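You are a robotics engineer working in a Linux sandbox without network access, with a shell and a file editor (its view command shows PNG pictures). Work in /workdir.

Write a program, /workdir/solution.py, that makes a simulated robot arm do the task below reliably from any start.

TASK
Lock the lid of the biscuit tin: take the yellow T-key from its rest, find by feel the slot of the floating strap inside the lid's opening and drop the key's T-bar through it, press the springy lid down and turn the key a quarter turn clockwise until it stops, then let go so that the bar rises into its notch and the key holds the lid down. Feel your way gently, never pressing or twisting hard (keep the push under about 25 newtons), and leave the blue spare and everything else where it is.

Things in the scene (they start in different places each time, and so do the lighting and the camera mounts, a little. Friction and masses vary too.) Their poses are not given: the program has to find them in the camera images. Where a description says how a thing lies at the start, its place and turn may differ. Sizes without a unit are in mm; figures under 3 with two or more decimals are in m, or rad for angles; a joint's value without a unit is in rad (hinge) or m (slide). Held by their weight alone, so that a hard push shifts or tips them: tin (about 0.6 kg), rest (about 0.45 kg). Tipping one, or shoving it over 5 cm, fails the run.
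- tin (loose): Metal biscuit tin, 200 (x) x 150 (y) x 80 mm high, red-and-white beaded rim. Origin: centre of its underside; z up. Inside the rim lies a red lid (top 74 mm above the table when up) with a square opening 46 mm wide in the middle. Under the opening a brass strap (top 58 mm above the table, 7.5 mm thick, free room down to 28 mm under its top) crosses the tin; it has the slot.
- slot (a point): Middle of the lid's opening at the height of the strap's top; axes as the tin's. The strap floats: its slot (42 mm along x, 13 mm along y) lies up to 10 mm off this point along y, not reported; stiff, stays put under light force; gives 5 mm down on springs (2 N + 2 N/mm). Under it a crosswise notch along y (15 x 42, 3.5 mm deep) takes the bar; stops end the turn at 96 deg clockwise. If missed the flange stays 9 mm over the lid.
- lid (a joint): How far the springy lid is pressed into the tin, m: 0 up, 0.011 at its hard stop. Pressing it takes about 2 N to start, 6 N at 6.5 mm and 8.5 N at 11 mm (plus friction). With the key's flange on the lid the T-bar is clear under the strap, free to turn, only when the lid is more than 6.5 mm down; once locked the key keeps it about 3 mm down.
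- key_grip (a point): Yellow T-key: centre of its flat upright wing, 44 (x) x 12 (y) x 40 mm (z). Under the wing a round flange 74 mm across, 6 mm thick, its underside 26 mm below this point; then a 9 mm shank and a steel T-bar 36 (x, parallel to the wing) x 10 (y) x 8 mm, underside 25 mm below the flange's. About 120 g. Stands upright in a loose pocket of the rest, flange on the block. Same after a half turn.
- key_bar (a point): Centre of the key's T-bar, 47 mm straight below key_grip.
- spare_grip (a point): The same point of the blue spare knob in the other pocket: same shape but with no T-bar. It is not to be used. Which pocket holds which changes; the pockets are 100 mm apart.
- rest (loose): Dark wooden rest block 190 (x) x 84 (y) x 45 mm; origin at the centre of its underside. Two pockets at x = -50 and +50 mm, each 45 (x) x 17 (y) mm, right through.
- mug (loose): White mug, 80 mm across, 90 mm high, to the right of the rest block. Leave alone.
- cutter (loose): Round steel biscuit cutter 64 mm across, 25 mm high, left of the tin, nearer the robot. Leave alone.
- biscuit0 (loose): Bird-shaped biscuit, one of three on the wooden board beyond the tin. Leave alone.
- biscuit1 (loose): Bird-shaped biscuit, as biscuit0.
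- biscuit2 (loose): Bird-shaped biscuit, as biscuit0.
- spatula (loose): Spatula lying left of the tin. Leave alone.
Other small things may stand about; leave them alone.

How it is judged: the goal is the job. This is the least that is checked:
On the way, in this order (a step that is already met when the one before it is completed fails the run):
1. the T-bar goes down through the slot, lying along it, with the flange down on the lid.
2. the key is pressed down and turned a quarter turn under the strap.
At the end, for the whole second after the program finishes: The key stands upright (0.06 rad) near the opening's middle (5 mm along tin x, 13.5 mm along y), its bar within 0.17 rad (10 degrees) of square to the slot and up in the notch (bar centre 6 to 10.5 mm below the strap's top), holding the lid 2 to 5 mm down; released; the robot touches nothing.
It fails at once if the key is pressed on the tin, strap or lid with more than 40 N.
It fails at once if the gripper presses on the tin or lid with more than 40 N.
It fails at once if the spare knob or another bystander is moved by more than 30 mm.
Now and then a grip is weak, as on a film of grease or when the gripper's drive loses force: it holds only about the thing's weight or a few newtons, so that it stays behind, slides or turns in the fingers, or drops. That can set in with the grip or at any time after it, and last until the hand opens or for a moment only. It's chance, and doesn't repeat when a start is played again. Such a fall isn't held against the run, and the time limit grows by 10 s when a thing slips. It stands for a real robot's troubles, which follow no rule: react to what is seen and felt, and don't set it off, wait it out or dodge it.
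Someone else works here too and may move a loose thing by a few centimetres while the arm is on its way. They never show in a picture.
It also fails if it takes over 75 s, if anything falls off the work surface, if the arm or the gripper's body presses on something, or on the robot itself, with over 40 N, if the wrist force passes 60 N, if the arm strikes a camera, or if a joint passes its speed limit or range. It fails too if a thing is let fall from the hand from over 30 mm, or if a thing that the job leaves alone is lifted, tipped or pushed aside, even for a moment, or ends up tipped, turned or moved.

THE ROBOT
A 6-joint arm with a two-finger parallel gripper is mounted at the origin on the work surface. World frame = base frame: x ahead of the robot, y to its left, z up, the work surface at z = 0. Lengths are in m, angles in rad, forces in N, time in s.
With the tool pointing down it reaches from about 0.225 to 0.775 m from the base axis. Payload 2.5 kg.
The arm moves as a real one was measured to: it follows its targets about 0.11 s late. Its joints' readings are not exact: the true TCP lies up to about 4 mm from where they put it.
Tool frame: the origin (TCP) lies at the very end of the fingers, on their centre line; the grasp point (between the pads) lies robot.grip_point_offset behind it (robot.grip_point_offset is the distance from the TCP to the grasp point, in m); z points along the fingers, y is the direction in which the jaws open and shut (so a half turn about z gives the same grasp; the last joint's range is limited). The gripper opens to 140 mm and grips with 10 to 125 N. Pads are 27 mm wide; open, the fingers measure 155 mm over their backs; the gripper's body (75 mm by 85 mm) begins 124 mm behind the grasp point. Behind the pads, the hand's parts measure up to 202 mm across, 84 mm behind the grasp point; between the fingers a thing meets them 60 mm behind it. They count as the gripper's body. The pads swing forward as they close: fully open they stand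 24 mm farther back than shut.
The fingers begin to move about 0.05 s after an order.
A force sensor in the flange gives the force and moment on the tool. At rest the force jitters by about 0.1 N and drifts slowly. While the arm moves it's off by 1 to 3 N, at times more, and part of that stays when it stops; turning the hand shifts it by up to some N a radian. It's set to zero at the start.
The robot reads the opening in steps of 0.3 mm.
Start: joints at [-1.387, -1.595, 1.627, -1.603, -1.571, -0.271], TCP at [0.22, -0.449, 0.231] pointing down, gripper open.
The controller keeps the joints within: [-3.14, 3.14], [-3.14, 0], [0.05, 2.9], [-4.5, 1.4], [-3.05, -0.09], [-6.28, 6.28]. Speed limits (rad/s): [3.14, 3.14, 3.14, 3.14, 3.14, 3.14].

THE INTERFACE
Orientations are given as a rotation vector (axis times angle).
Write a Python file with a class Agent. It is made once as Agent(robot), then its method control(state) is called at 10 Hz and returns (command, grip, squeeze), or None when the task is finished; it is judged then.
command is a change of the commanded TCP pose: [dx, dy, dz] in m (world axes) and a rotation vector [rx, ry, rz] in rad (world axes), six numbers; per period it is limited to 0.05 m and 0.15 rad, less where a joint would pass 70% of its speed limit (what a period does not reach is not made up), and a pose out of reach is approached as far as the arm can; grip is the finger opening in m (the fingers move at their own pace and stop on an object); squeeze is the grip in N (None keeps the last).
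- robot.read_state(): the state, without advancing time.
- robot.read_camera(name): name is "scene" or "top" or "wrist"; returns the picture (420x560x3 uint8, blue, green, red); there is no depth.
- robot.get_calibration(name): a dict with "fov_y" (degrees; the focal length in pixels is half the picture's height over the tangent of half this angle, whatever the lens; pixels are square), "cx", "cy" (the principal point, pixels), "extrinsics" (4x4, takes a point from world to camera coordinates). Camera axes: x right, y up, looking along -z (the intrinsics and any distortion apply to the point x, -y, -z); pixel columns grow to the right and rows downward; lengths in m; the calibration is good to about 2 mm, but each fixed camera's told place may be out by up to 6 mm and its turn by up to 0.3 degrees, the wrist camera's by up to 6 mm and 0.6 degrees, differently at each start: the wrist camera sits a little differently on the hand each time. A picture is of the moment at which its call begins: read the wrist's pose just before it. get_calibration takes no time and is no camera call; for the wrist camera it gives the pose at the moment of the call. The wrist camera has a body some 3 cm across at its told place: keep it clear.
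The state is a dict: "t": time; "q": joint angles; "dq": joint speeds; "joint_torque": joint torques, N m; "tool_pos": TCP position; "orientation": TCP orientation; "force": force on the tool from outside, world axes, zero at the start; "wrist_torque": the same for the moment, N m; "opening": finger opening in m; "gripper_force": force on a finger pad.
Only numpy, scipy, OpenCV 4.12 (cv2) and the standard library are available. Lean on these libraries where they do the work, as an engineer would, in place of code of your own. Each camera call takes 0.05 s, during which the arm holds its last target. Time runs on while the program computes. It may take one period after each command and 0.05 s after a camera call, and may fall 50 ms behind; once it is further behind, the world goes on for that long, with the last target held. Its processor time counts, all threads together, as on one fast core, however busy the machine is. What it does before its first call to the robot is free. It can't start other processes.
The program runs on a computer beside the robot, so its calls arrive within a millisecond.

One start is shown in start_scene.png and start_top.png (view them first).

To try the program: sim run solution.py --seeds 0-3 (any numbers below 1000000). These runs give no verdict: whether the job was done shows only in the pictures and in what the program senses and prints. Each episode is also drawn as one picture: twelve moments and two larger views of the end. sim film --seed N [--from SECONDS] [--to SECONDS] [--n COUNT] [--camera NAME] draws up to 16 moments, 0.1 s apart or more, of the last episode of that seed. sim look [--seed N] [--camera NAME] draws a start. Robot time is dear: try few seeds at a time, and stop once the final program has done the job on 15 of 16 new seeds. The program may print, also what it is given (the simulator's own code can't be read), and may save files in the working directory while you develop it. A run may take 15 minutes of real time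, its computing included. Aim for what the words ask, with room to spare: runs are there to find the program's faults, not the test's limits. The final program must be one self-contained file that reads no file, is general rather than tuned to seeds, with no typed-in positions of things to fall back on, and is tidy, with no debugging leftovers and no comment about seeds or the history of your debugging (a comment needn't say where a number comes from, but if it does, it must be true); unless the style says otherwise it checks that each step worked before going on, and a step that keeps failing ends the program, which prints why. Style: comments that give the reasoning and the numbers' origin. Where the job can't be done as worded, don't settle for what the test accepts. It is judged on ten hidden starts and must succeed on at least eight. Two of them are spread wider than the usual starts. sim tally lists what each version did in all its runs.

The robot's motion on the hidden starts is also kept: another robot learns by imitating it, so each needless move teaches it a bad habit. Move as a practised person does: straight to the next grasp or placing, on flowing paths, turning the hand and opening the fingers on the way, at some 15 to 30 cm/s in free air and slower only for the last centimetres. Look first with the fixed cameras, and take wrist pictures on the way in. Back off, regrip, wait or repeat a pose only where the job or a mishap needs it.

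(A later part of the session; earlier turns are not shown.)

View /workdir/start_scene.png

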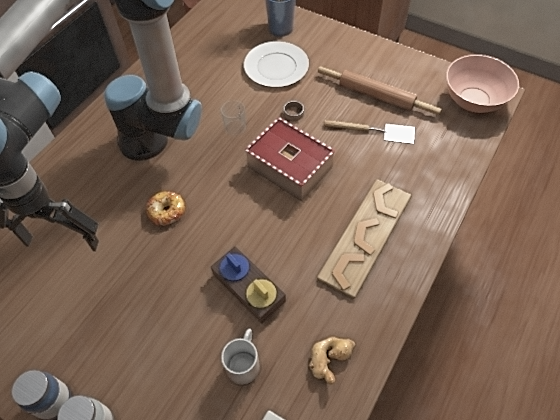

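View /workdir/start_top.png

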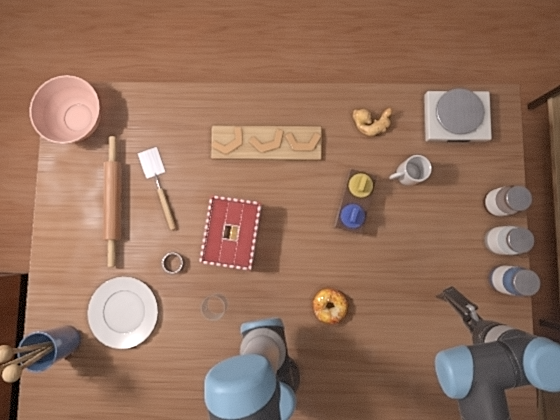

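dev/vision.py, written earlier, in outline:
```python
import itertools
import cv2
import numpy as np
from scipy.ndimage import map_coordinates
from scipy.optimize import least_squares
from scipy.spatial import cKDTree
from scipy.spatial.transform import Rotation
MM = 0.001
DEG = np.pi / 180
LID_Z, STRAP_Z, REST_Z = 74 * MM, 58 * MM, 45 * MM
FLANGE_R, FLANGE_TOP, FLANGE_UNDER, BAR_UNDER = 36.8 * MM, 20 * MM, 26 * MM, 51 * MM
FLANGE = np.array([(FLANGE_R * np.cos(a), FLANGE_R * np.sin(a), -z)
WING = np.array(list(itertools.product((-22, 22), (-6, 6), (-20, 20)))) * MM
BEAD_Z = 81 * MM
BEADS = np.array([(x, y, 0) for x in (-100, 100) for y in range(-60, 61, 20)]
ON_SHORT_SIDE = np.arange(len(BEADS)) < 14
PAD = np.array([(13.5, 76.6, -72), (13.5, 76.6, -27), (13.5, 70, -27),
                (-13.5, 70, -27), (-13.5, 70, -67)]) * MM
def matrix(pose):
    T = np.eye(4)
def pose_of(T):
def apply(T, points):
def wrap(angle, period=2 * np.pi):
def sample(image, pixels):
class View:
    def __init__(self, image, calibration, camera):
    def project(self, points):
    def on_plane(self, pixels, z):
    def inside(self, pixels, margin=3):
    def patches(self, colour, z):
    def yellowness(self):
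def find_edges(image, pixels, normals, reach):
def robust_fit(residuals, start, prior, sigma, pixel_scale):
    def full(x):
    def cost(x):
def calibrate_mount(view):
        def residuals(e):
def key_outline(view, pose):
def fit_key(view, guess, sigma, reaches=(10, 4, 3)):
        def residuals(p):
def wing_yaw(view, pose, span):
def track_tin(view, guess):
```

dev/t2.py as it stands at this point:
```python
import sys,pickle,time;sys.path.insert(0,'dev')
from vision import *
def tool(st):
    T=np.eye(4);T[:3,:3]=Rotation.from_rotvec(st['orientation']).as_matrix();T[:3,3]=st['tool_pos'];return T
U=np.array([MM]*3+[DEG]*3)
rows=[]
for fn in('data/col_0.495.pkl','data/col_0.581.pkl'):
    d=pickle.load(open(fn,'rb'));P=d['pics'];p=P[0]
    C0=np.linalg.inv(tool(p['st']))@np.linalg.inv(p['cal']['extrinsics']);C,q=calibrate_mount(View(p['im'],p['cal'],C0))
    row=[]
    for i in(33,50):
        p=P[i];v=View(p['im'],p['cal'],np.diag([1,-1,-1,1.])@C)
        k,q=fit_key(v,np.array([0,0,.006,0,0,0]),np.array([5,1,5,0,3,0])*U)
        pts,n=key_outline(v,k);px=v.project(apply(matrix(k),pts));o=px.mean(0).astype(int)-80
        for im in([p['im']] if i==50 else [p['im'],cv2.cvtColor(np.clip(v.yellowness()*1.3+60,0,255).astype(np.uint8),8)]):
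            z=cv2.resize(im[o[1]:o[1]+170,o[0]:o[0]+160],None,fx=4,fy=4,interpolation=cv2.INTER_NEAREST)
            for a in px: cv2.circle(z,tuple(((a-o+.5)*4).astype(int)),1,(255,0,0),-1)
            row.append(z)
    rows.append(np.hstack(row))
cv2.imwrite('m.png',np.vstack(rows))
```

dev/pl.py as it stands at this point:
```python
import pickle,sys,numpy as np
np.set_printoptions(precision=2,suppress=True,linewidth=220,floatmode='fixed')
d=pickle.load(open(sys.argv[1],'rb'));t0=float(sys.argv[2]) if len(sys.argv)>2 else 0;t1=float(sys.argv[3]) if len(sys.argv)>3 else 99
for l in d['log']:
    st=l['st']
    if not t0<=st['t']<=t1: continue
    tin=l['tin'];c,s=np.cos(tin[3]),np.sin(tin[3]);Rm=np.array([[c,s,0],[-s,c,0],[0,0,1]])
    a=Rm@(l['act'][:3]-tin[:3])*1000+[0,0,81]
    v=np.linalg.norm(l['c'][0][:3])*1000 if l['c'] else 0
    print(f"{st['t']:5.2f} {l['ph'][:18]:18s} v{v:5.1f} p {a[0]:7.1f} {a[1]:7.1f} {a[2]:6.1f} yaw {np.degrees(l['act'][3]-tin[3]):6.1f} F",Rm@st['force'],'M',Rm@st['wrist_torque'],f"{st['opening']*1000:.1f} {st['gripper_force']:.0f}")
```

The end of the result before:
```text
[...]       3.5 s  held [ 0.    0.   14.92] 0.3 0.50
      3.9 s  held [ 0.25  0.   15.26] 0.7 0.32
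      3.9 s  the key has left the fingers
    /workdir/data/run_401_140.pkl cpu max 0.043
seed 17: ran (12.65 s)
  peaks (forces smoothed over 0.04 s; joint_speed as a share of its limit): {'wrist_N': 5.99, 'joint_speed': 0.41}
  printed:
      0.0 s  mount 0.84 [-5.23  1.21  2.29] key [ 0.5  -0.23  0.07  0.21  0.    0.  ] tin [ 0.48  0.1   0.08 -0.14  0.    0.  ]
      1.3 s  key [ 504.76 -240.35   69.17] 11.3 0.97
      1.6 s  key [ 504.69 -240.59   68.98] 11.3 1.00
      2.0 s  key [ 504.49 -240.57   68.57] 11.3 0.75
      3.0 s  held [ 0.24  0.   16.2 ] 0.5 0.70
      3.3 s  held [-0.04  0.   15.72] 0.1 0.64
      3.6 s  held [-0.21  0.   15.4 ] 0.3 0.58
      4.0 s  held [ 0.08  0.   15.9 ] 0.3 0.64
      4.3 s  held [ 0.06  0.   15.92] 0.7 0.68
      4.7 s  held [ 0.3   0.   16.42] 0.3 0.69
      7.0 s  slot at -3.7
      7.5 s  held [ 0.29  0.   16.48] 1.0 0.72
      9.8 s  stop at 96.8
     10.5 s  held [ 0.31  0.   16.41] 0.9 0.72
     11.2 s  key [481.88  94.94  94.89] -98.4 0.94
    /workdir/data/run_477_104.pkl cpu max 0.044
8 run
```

```bash
cd /workdir; cat > dev/t2.py <<'E'
import sys,pickle,time;sys.path.insert(0,'dev')
from vision import *
U=np.array([MM]*3+[DEG]*3)
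row=[]
for fn,j in(('401_140',2),('520_106',2),('458_233',2),('409_106',3),('456_14',2),('393_200',2)):
    d=pickle.load(open(f'data/run_{fn}.pkl','rb'));p=[p for p in d['pics'] if p['tag']=='carry'][j]
    v=View(p['im'],p['cal'],np.diag([1,-1,-1,1.])@d['mount'])
    k,q=fit_key(v,np.array([0,0,.0165,0,0,0]),np.array([3,0,3,0,2,0])*U);print(k/U,q)
    pts,n=key_outline(v,k);px=v.project(apply(matrix(k),pts));o=px.mean(0).astype(int)-80
    z=cv2.resize(p['im'][o[1]:o[1]+170,o[0]:o[0]+160],None,fx=4,fy=4,interpolation=cv2.INTER_NEAREST)
    for a in px: cv2.circle(z,tuple(((a-o+.5)*4).astype(int)),1,(255,0,0),-1)
    row.append(z)
cv2.imwrite('m.png',np.vstack([np.hstack(row[:3]),np.hstack(row[3:])]))
E
python3 dev/t2.py
```

View /workdir/m.png

```bash
cd /workdir; python3 dev/pl.py data/run_498_44.pkl 4.8 11.6 | cut -c1-140
```

```text
[ 0.24935336  0.         15.26472089  0.          0.71378719  0.        ] 0.32075471698113206
[-0.42674089  0.         14.07860675  0.         -0.63314817  0.        ] 0.34579439252336447
[-1.38955217e-02  0.00000000e+00  1.48910273e+01  0.00000000e+00
  3.73380506e-01  0.00000000e+00] 0.4
[-0.2200653   0.         17.99074624  0.         -1.9802558   0.        ] 0.5094339622641509
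[-0.33818259  0.         18.09812511  0.         -2.24506184  0.        ] 0.4716981132075472
[-0.24998359  0.         15.4173567   0.          0.35599729  0.        ] 0.4666666666666667
```

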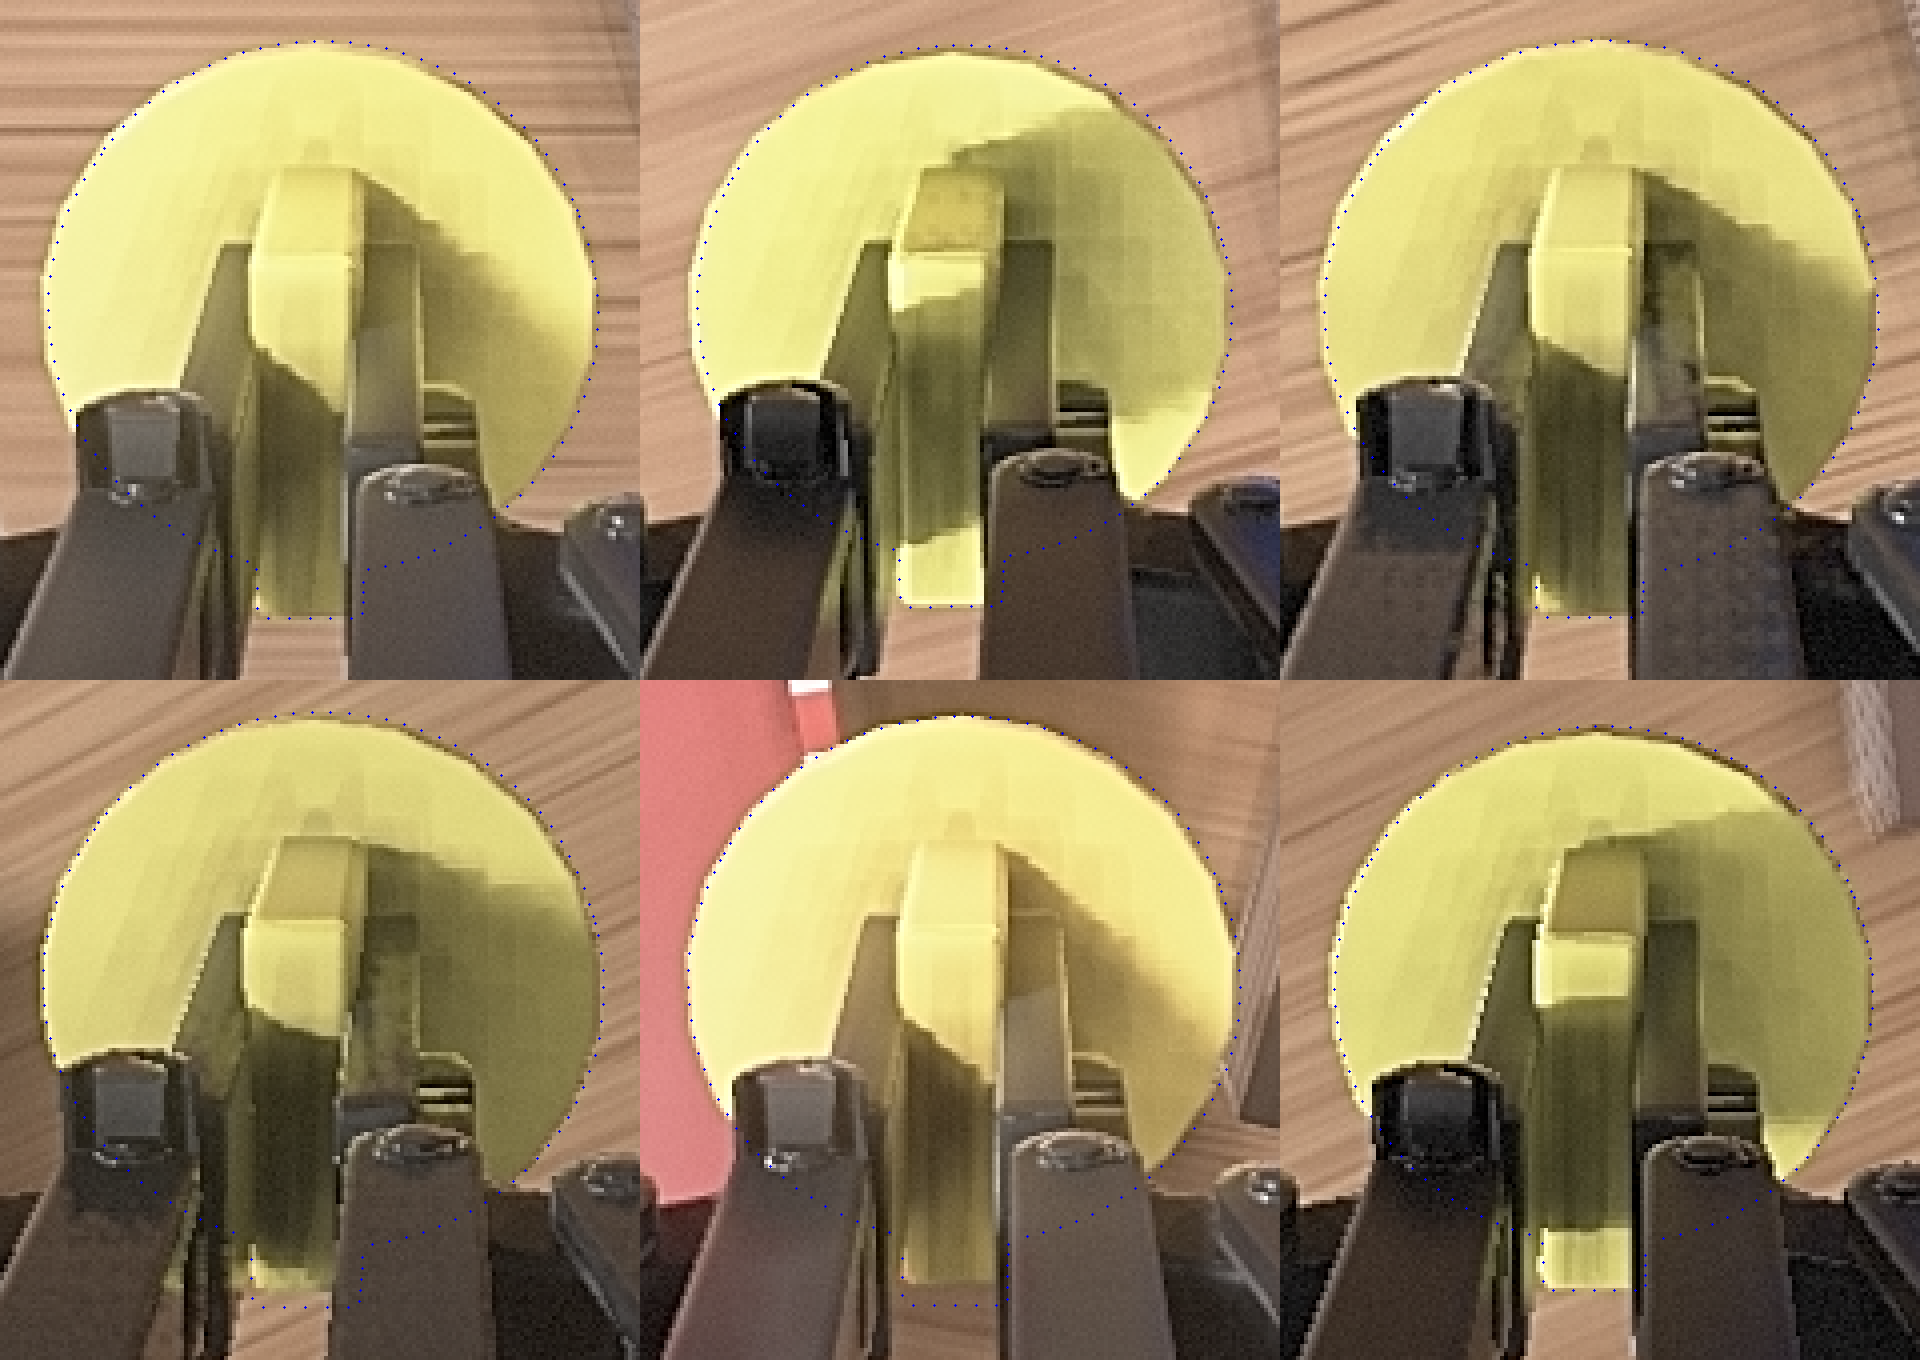

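```text
 4.85 carry              v  2.2 p    -0.1   -10.0  119.4 yaw    0.0 F [ 1.32 -0.38 -0.69] M [-0.02  0.03  0.01] 10.5 49
 4.95 find_slot          v  1.2 p    -0.1   -10.0  115.6 yaw    0.0 F [ 1.60 -1.15 -0.80] M [-0.02  0.02  0.03] 10.5 49
 5.05 find_slot          v  1.2 p    -0.1   -10.0  113.2 yaw   -0.0 F [ 1.35 -1.35 -0.23] M [-0.01  0.03  0.02] 10.5 49
 5.15 find_slot          v  1.2 p    -0.1   -10.0  111.8 yaw   -0.0 F [ 2.02 -0.85 -0.21] M [-0.00  0.03  0.03] 10.5 49
 5.25 find_slot          v  1.2 p    -0.1   -10.0  110.5 yaw   -0.0 F [ 0.66 -0.74 -0.56] M [-0.00  0.04  0.04] 10.5 49
 5.35 find_slot          v  1.2 p    -0.1   -10.0  109.3 yaw   -0.0 F [ 1.20 -1.18 -0.21] M [-0.01  0.02  0.02] 10.5 49
 5.45 find_slot          v  1.2 p    -0.0   -10.0  108.2 yaw   -0.0 F [ 0.44 -0.73  2.08] M [-0.01  0.19  0.02] 10.5 50
 5.55 find_slot          v  1.5 p     0.1   -10.0  107.2 yaw    0.0 F [ 0.63 -1.20  4.22] M [-0.01  0.33  0.03] 10.5 50
 5.65 find_slot          v  0.9 p     0.1    -9.9  106.5 yaw   -0.0 F [ 0.82 -1.84  4.91] M [-0.28  0.25  0.03] 10.5 50
 5.75 find_slot          v  1.0 p     0.3    -9.2  107.0 yaw   -0.0 F [ 1.75 -1.91  4.17] M [-0.26  0.09  0.03] 10.5 50
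 5.85 find_slot          v  0.9 p     0.2    -8.3  107.1 yaw   -0.0 F [ 1.52 -1.17  4.31] M [-0.25  0.06  0.03] 10.5 50
 5.95 find_slot          v  0.9 p     0.2    -7.4  107.3 yaw   -0.0 F [ 0.82 -1.37  4.08] M [-0.23  0.05  0.03] 10.5 50
 6.05 find_slot          v  0.9 p     0.2    -6.5  107.3 yaw   -0.0 F [ 1.47 -1.40  3.92] M [-0.22  0.06  0.02] 10.5 50
 6.15 find_slot          v  0.9 p     0.2    -5.6  107.4 yaw   -0.0 F [ 1.18 -1.06  3.37] M [-0.22  0.06  0.02] 10.5 50
 6.25 find_slot          v  0.9 p     0.2    -4.7  107.5 yaw   -0.0 F [ 0.85 -1.16  3.84] M [-0.21  0.07  0.02] 10.5 50
 6.35 find_slot          v  0.9 p     0.2    -3.8  107.5 yaw   -0.0 F [ 1.36 -1.47  3.43] M [-0.21  0.08  0.02] 10.5 50
 6.45 find_slot          v  0.9 p     0.2    -2.9  107.5 yaw   -0.0 F [ 1.80 -1.39  3.69] M [-0.21  0.07  0.02] 10.5 50
 6.55 find_slot          v  0.9 p     0.2    -2.0  107.5 yaw   -0.0 F [ 2.18 -1.47  2.99] M [-0.21  0.06  0.03] 10.5 50
 6.65 find_slot          v  0.9 p     0.2    -1.1  107.6 yaw   -0.0 F [ 1.63 -1.56  2.75] M [-0.21  0.05  0.03] 10.5 50
 6.75 find_slot          v  0.9 p     0.2    -0.2  107.5 yaw   -0.0 F [ 1.15 -1.80  3.04] M [-0.22  0.04  0.04] 10.5 50
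 6.85 find_slot          v  0.9 p     0.2     0.7  107.4 yaw   -0.0 F [ 1.05 -2.23  2.80] M [-0.22  0.04  0.06] 10.5 50
 6.95 find_slot          v  0.9 p     0.2     1.6  107.4 yaw   -0.0 F [ 0.78 -1.65  2.93] M [-0.23  0.05  0.03] 10.5 50
 7.05 find_slot          v  0.9 p     0.2     2.5  107.3 yaw   -0.0 F [ 1.90 -2.67  3.51] M [-0.23  0.05  0.04] 10.5 50
 7.15 find_slot          v  0.9 p     0.2     3.4  107.3 yaw   -0.0 F [ 2.13 -1.60  3.44] M [-0.22  0.04  0.04] 10.5 50
 7.25 find_slot          v  0.9 p     0.2     4.3  107.4 yaw   -0.0 F [ 1.45 -2.02  3.53] M [-0.22  0.05  0.05] 10.5 50
 7.35 find_slot          v  0.9 p     0.2     5.2  107.4 yaw   -0.0 F [ 1.76 -2.04  3.20] M [-0.23  0.04  0.04] 10.5 50
 7.45 find_slot          v  0.9 p     0.2     6.1  107.4 yaw   -0.0 F [ 1.60 -1.96  3.28] M [-0.24  0.03  0.03] 10.5 50
 7.55 find_slot          v  0.9 p     0.2     7.0  107.4 yaw   -0.0 F [ 2.01 -2.07  3.54] M [-0.26  0.01  0.04] 10.5 50
 7.65 find_slot          v  1.2 p    -0.0     8.0  107.2 yaw   -0.0 F [ 1.79 -1.21 -0.45] M [-0.01  0.04  0.04] 10.5 49
 7.75 find_slot          v  1.2 p    -0.0     8.7  106.9 yaw    0.0 F [ 2.03 -1.35  0.01] M [0.00 0.03 0.04] 10.5 49
 7.85 find_slot          v  1.2 p    -0.1     8.9  105.9 yaw    0.0 F [ 1.40 -0.98 -0.56] M [-0.01  0.02  0.03] 10.5 49
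 7.95 find_slot          v  1.2 p    -0.1     8.9  104.7 yaw    0.0 F [ 1.58 -0.96 -0.71] M [-0.02  0.02  0.03] 10.5 49
 8.05 find_slot          v  1.2 p    -0.1     8.9  103.5 yaw   -0.0 F [ 1.21 -1.38 -0.17] M [-0.01  0.03  0.04] 10.5 49
 8.15 find_slot          v  1.2 p    -0.1     8.9  102.3 yaw   -0.0 F [ 1.17 -0.87 -0.12] M [-0.01  0.03  0.03] 10.5 49
 8.25 lock/move          v  2.5 p    -0.1     8.9  101.1 yaw   -0.0 F [ 1.17 -1.27 -0.66] M [-0.02  0.04  0.03] 10.5 49
 8.35 lock/move          v  2.5 p    -0.0     8.9   99.7 yaw   -0.0 F [ 1.26 -0.72 -0.47] M [-0.01  0.03  0.02] 10.5 49
 8.45 lock/move          v  2.5 p     0.0     8.9   97.6 yaw    0.0 F [ 1.45 -0.50  3.09] M [-0.04  0.32  0.02] 10.5 50
 8.55 lock/move          v  1.5 p     0.1     8.9   95.2 yaw    0.0 F [ 0.84 -0.54  4.18] M [-0.06  0.43  0.03] 10.5 50
 8.65 lock               v  0.0 p     0.1     8.9   93.0 yaw    0.0 F [ 0.41 -1.09  5.70] M [-0.07  0.57  0.04] 10.5 50
 8.75 lock               v  0.0 p     0.1     8.9   91.6 yaw    0.0 F [ 0.26 -1.91  6.71] M [-0.06  0.60  0.05] 10.5 50
 8.90 lock               v  0.0 p     0.3     8.9   91.4 yaw   -0.5 F [ 0.71 -1.84  6.71] M [-0.11  0.28  0.09] 10.5 50
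 9.00 lock               v  0.0 p     0.3     8.8   91.4 yaw   -2.6 F [ 1.29 -1.20  6.65] M [-0.21  0.17  0.06] 10.5 50
 9.10 lock               v  0.0 p     0.4     8.8   91.4 yaw   -6.7 F [ 0.83 -1.99  6.24] M [-0.28  0.16  0.05] 10.5 50
 9.20 lock               v  0.0 p     0.4     8.8   91.4 yaw  -12.7 F [ 0.65 -1.45  5.08] M [-0.32  0.12  0.06] 10.5 50
 9.30 lock               v  0.0 p     0.4     8.8   91.4 yaw  -19.8 F [ 0.78 -1.93  5.48] M [-0.37  0.12  0.06] 10.5 50
 9.40 lock               v  0.0 p     0.4     8.8   91.4 yaw  -27.2 F [ 0.25 -1.01  6.18] M [-0.41  0.11  0.03] 10.5 50
 9.50 lock               v  0.0 p     0.4     8.7   91.4 yaw  -34.6 F [ 1.05 -1.41  6.07] M [-0.44  0.12  0.04] 10.5 50
 9.60 lock               v  0.0 p     0.4     8.7   91.4 yaw  -42.1 F [ 0.90 -0.63  7.20] M [-0.48  0.09  0.01] 10.5 50
 9.70 lock               v  0.0 p     0.4     8.7   91.4 yaw  -49.5 F [ 1.60 -0.88  6.72] M [-0.51  0.08  0.02] 10.5 50
 9.80 lock               v  0.0 p     0.4     8.7   91.4 yaw  -57.0 F [ 1.01 -0.32  7.73] M [-0.52  0.08 -0.01] 10.5 50
 9.90 lock               v  0.0 p     0.4     8.7   91.4 yaw  -64.4 F [ 1.38 -0.15  6.40] M [-0.52  0.07  0.00] 10.5 50
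10.00 lock               v  0.0 p     0.4     8.7   91.4 yaw  -71.9 F [0.63 0.22 6.32] M [-0.54  0.05  0.01] 10.5 50
10.10 lock               v  0.0 p     0.4     8.7   91.4 yaw  -79.1 F [0.90 0.10 7.14] M [-0.53  0.05  0.01] 10.5 50
10.20 lock               v  0.0 p     0.4     8.7   91.4 yaw  -85.2 F [1.34 1.13 5.91] M [-0.55  0.06  0.01] 10.5 50
10.30 lock               v  0.0 p     0.4     8.7   91.4 yaw  -89.6 F [0.68 0.82 6.37] M [-0.55  0.06  0.02] 10.5 50
10.40 lock               v  0.0 p     0.4     8.7   91.4 yaw  -92.1 F [1.08 0.70 6.75] M [-0.54  0.05  0.03] 10.5 50
10.50 lock               v  0.0 p     0.4     8.7   91.4 yaw  -93.1 F [1.07 0.41 7.00] M [-0.53  0.06  0.02] 10.5 50
10.60 lock               v  0.0 p     0.4     8.7   91.4 yaw  -93.8 F [ 1.72 -0.12  6.48] M [-0.54  0.06  0.01] 10.5 50
10.70 lock               v  0.0 p     0.4     8.7   91.4 yaw  -94.4 F [1.76 0.65 6.70] M [-0.54  0.06  0.02] 10.5 50
10.80 lock               v  0.0 p     0.4     8.7   91.4 yaw  -95.0 F [1.32 0.85 5.56] M [-0.51  0.14  0.02] 10.5 50
10.90 lock               v  0.0 p     0.3     8.7   91.4 yaw  -95.6 F [1.05 1.19 6.00] M [-0.44  0.34  0.03] 10.5 50
11.00 lock               v  0.0 p     0.3     8.8   91.4 yaw  -96.2 F [0.56 1.84 6.34] M [-0.40  0.54  0.05] 10.5 50
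11.10 lock               v  0.0 p     0.2     8.8   91.3 yaw  -96.8 F [-0.32  1.71  6.54] M [-0.37  0.73  0.06] 10.5 50
11.20 lock/move          v  0.0 p     0.2     8.8   91.3 yaw  -97.4 F [0.73 1.94 5.81] M [-0.23  0.44  0.14] 10.5 50
11.30 lock/move          v  0.0 p     0.2     8.9   91.3 yaw  -97.5 F [0.16 2.89 6.44] M [-0.09  0.46  0.07] 10.5 50
11.40 lock/move          v  0.0 p     0.2     9.0   91.3 yaw  -96.2 F [0.18 3.25 6.30] M [ 0.21  0.47 -0.06] 10.5 50
11.50 lock/move          v  2.0 p     0.2     9.0   91.4 yaw  -93.8 F [-0.61  3.25  5.75] M [ 0.25  0.44 -0.05] 10.5 50
11.60 lock/move          v  2.0 p     0.2     9.0   91.7 yaw  -91.8 F [-0.06  3.06  5.42] M [ 0.23  0.41 -0.06] 10.5 50
```

```bash
cd /workdir; mkdir -p looks; for s in $(seq 100 139); do f=$(sim look --seed $s --camera top | awk '{print $2}'); mv $f looks/top_$s.png; done; cat > dev/t5.py <<'E'
import sys,pickle,glob;sys.path.insert(0,'dev')
from vision import *
d=pickle.load(open('data/start1.pkl','rb'));cal=d['top'][1];ims=[]
for f in sorted(glob.glob('looks/top_*')):
    im=cv2.imread(f);v=View(im,cal,np.linalg.inv(cal['extrinsics']));s=f[-7:-4]
    for c,z in(('red',LID_Z),('yellow',.055),('blue',.055)):
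        ps=[p for p in v.patches(c,z) if np.hypot(*p[0])<.8 and p[0][0]>.2]
        s+=f" | {c} "+str([(round(p[1]/MM),round(p[2]/MM),round(p[3]/DEG),round(p[4]/MM/MM)) for p in ps])
        if ps:
            p=max(ps,key=lambda p:p[4]);u=v.project(np.array([[*p[0],z]]))[0];m=np.zeros(im.shape[:2],'u1');cv2.circle(m,tuple(u.astype(int)),20 if c=='red' else 7,1,4 if c=='red' else -1)
            s+=' '+str([np.percentile(a[m>0],[10,90]).astype(int).tolist() for a in((v.hue.astype(int)+20)%180-20,v.saturation)])
    print(s);ims.append(im[90:330,140:420])
cv2.imwrite('m.png',np.vstack([np.hstack(ims[i:i+7]) for i in range(0,35,7)]))
E
python3 dev/t5.py
```

View /workdir/m.png

```text
100 | red [(200, 152, -24, 26966)] [[1, 1], [124, 139]] | yellow [(75, 74, 46, 4399)] [[25, 25], [111, 133]] | blue [(62, 59, 27, 2832)] [[114, 115], [103, 119]]
101 | red [(206, 154, 5, 28363)] [[0, 0], [128, 141]] | yellow [(71, 69, -33, 3767)] [[22, 22], [117, 137]] | blue [(70, 69, -45, 3946)] [[113, 113], [128, 156]]
102 | red [(199, 148, -9, 27027)] [[1, 1], [134, 143]] | yellow [(72, 69, 0, 4038)] [[24, 25], [116, 135]] | blue [(64, 60, 0, 3046)] [[114, 115], [112, 136]]
103 | red [(203, 151, 23, 27667)] [[1, 1], [138, 146]] | yellow [(73, 73, -89, 4151)] [[23, 23], [123, 143]] | blue [(68, 68, 1, 3560)] [[112, 113], [112, 146]]
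104 | red [(206, 155, -21, 28562)] [[0, 0], [139, 148]] | yellow [(74, 73, 0, 4209)] [[24, 25], [117, 140]] | blue [(70, 68, -45, 3720)] [[112, 113], [132, 158]]
105 | red [(207, 154, 1, 28463)] [[0, 0], [130, 139]] | yellow [(73, 70, -89, 4030)] [[23, 23], [118, 137]] | blue [(71, 68, -89, 3908)] [[112, 113], [135, 159]]
106 | red [(203, 151, 1, 26463)] [[0, 0], [118, 128]] | yellow [(70, 69, -62, 3764)] [[23, 23], [113, 149]] | blue [(67, 67, 1, 3557)] [[112, 112], [123, 153]]
107 | red [(200, 149, 14, 26740)] [[0, 1], [136, 148]] | yellow [(71, 70, 0, 3901)] [[23, 24], [117, 143]] | blue [(67, 63, 0, 3335)] [[113, 113], [114, 144]]
108 | red [(207, 152, -9, 27875)] [[0, 0], [116, 131]] | yellow [(76, 75, -89, 4387)] [[24, 24], [117, 140]] | blue [(70, 69, -89, 3991)] [[112, 113], [136, 157]]
109 | red [(209, 155, -10, 27959)] [[0, 0], [130, 137]] | yellow [(71, 71, 1, 3887)] [[23, 23], [127, 143]] | blue [(70, 70, -1, 3950)] [[113, 114], [139, 164]]
110 | red [(204, 152, 2, 27936)] [[0, 0], [135, 143]] | yellow [(71, 68, 45, 3701)] [[22, 23], [119, 141]] | blue [(73, 69, -89, 3964)] [[112, 113], [139, 161]]
111 | red [(199, 150, 11, 26614)] [[0, 1], [121, 136]] | yellow [(60, 60, -89, 2909)] [[21, 21], [120, 143]] | blue [(66, 63, 0, 3353)] [[113, 114], [125, 144]]
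112 | red [(201, 151, -27, 27289)] [[0, 1], [128, 136]] | yellow [(69, 68, -63, 3662)] [[22, 23], [120, 142]] | blue [(67, 67, 45, 3530)] [[113, 113], [127, 148]]
113 | red [(199, 149, 8, 26012)] [[0, 1], [118, 134]] | yellow [(66, 63, 0, 3373)] [[22, 22], [118, 141]] | blue [(67, 63, -1, 3230)] [[113, 114], [120, 136]]
114 | red [(205, 152, 12, 28476)] [[0, 1], [134, 139]] | yellow [(77, 76, -1, 4817)] [[26, 26], [123, 143]] | blue [(74, 71, -15, 4014)] [[112, 113], [142, 167]]
115 | red [(206, 152, 21, 27884)] [[0, 1], [127, 136]] | yellow [(76, 73, -89, 4315)] [[23, 24], [122, 143]] | blue [(72, 72, 89, 4081)] [[112, 113], [130, 150]]
116 | red [(208, 156, 28, 28330)] [[0, 1], [112, 127]] | yellow [(58, 53, -21, 2320)] [[21, 21], [117, 134]] | blue [(61, 61, 1, 2975)] [[116, 117], [101, 117]]
117 | red [(202, 150, -7, 27916)] [[0, 1], [136, 147]] | yellow [(67, 67, 0, 3561)] [[22, 22], [121, 147]] | blue [(66, 66, -89, 3557)] [[113, 113], [125, 146]]
118 | red [(202, 152, -13, 27452)] [[0, 1], [131, 149]] | yellow [] | blue [(69, 68, 0, 3660)] [[113, 114], [132, 150]]
119 | red [(208, 155, -19, 28521)] [[0, 0], [136, 145]] | yellow [(79, 79, -45, 4833)] [[25, 25], [117, 140]] | blue [(74, 70, -89, 4174)] [[111, 112], [135, 157]]
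120 | red [(204, 150, 10, 26778)] [[0, 0], [126, 136]] | yellow [(60, 57, -89, 2528)] [[21, 21], [127, 147]] | blue [(69, 68, -89, 3682)] [[113, 113], [137, 157]]
121 | red [(197, 146, 6, 26605)] [[1, 2], [121, 128]] | yellow [(74, 73, 0, 4241)] [[25, 25], [115, 142]] | blue [(60, 60, -89, 2797)] [[115, 116], [101, 116]]
122 | red [(197, 148, -14, 26729)] [[1, 2], [128, 138]] | yellow [(64, 60, 0, 2952)] [[21, 22], [120, 143]] | blue [(64, 64, 1, 3238)] [[114, 115], [119, 132]]
123 | red [(202, 151, -17, 26831)] [[0, 0], [128, 135]] | yellow [(67, 67, -89, 3554)] [[22, 23], [120, 138]] | blue [(68, 67, 0, 3661)] [[113, 113], [129, 156]]
124 | red [(204, 155, 16, 27161)] [[0, 0], [111, 126]] | yellow [(76, 75, -89, 4697)] [[26, 26], [117, 147]] | blue [(70, 69, -45, 3822)] [[112, 113], [136, 156]]
125 | red [(203, 150, -15, 27473)] [[1, 1], [113, 134]] | yellow [(75, 74, 1, 4381)] [[24, 25], [117, 138]] | blue [(67, 67, 1, 3514)] [[114, 115], [124, 141]]
126 | red [(200, 150, 30, 27230)] [[0, 0], [133, 143]] | yellow [] | blue [(67, 63, -89, 3387)] [[113, 113], [124, 151]]
127 | red [(203, 154, 24, 27417)] [[0, 1], [127, 136]] | yellow [(57, 52, -54, 1400)] [[20, 21], [126, 148]] | blue [(66, 65, -45, 3370)] [[114, 115], [122, 144]]
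128 | red [(200, 151, 24, 27132)] [[0, 1], [128, 143]] | yellow [(52, 48, 21, 1735)] [[21, 21], [115, 135]] | blue [(64, 64, 89, 3175)] [[112, 113], [119, 153]]
129 | red [(201, 148, 25, 26570)] [[0, 0], [117, 133]] | yellow [(62, 61, 0, 2928)] [[21, 21], [121, 143]] | blue [(66, 65, 0, 3484)] [[112, 113], [129, 155]]
130 | red [(199, 149, -4, 26321)] [[0, 0], [125, 135]] | yellow [(74, 73, 0, 4370)] [[26, 26], [112, 133]] | blue [(64, 63, -89, 3258)] [[113, 113], [112, 139]]
131 | red [(202, 152, -20, 27476)] [[0, 1], [134, 149]] | yellow [(75, 74, 0, 4387)] [[24, 24], [117, 143]] | blue [(70, 67, 0, 3663)] [[113, 114], [110, 149]]
132 | red [(206, 153, 24, 27976)] [[0, 1], [129, 138]] | yellow [(75, 75, -45, 4446)] [[25, 26], [119, 137]] | blue [(68, 64, -89, 3487)] [[112, 113], [122, 145]]
133 | red [(198, 148, 5, 26460)] [[1, 1], [127, 135]] | yellow [(69, 66, 45, 3575)] [[22, 22], [119, 139]] | blue [(68, 65, -89, 3471)] [[113, 114], [125, 144]]
134 | red [(202, 150, 17, 27619)] [[0, 1], [136, 147]] | yellow [(68, 66, 26, 3451)] [[22, 22], [116, 142]] | blue [(69, 68, 0, 3680)] [[112, 112], [134, 161]]
135 | red [(204, 156, 30, 27024)] [[0, 0], [123, 129]] | yellow [(71, 70, -89, 3960)] [[23, 23], [121, 145]] | blue [(68, 67, -1, 3743)] [[113, 114], [125, 152]]
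136 | red [(200, 148, -6, 27326)] [[1, 1], [121, 131]] | yellow [(70, 67, -89, 3581)] [[22, 23], [123, 142]] | blue [(71, 68, -89, 3830)] [[113, 113], [133, 163]]
137 | red [(201, 151, 9, 26634)] [[0, 0], [125, 132]] | yellow [(73, 73, -45, 4150)] [[24, 24], [121, 139]] | blue [(70, 69, -63, 3704)] [[112, 113], [132, 159]]
138 | red [(198, 148, 28, 26780)] [[1, 1], [124, 132]] | yellow [] | blue [(57, 56, -89, 2585)] [[115, 116], [100, 120]]
139 | red [(197, 148, -25, 26201)] [[1, 1], [123, 130]] | yellow [(66, 65, 45, 3310)] [[22, 22], [118, 140]] | blue [(64, 64, -89, 3350)] [[113, 113], [124, 145]]
```

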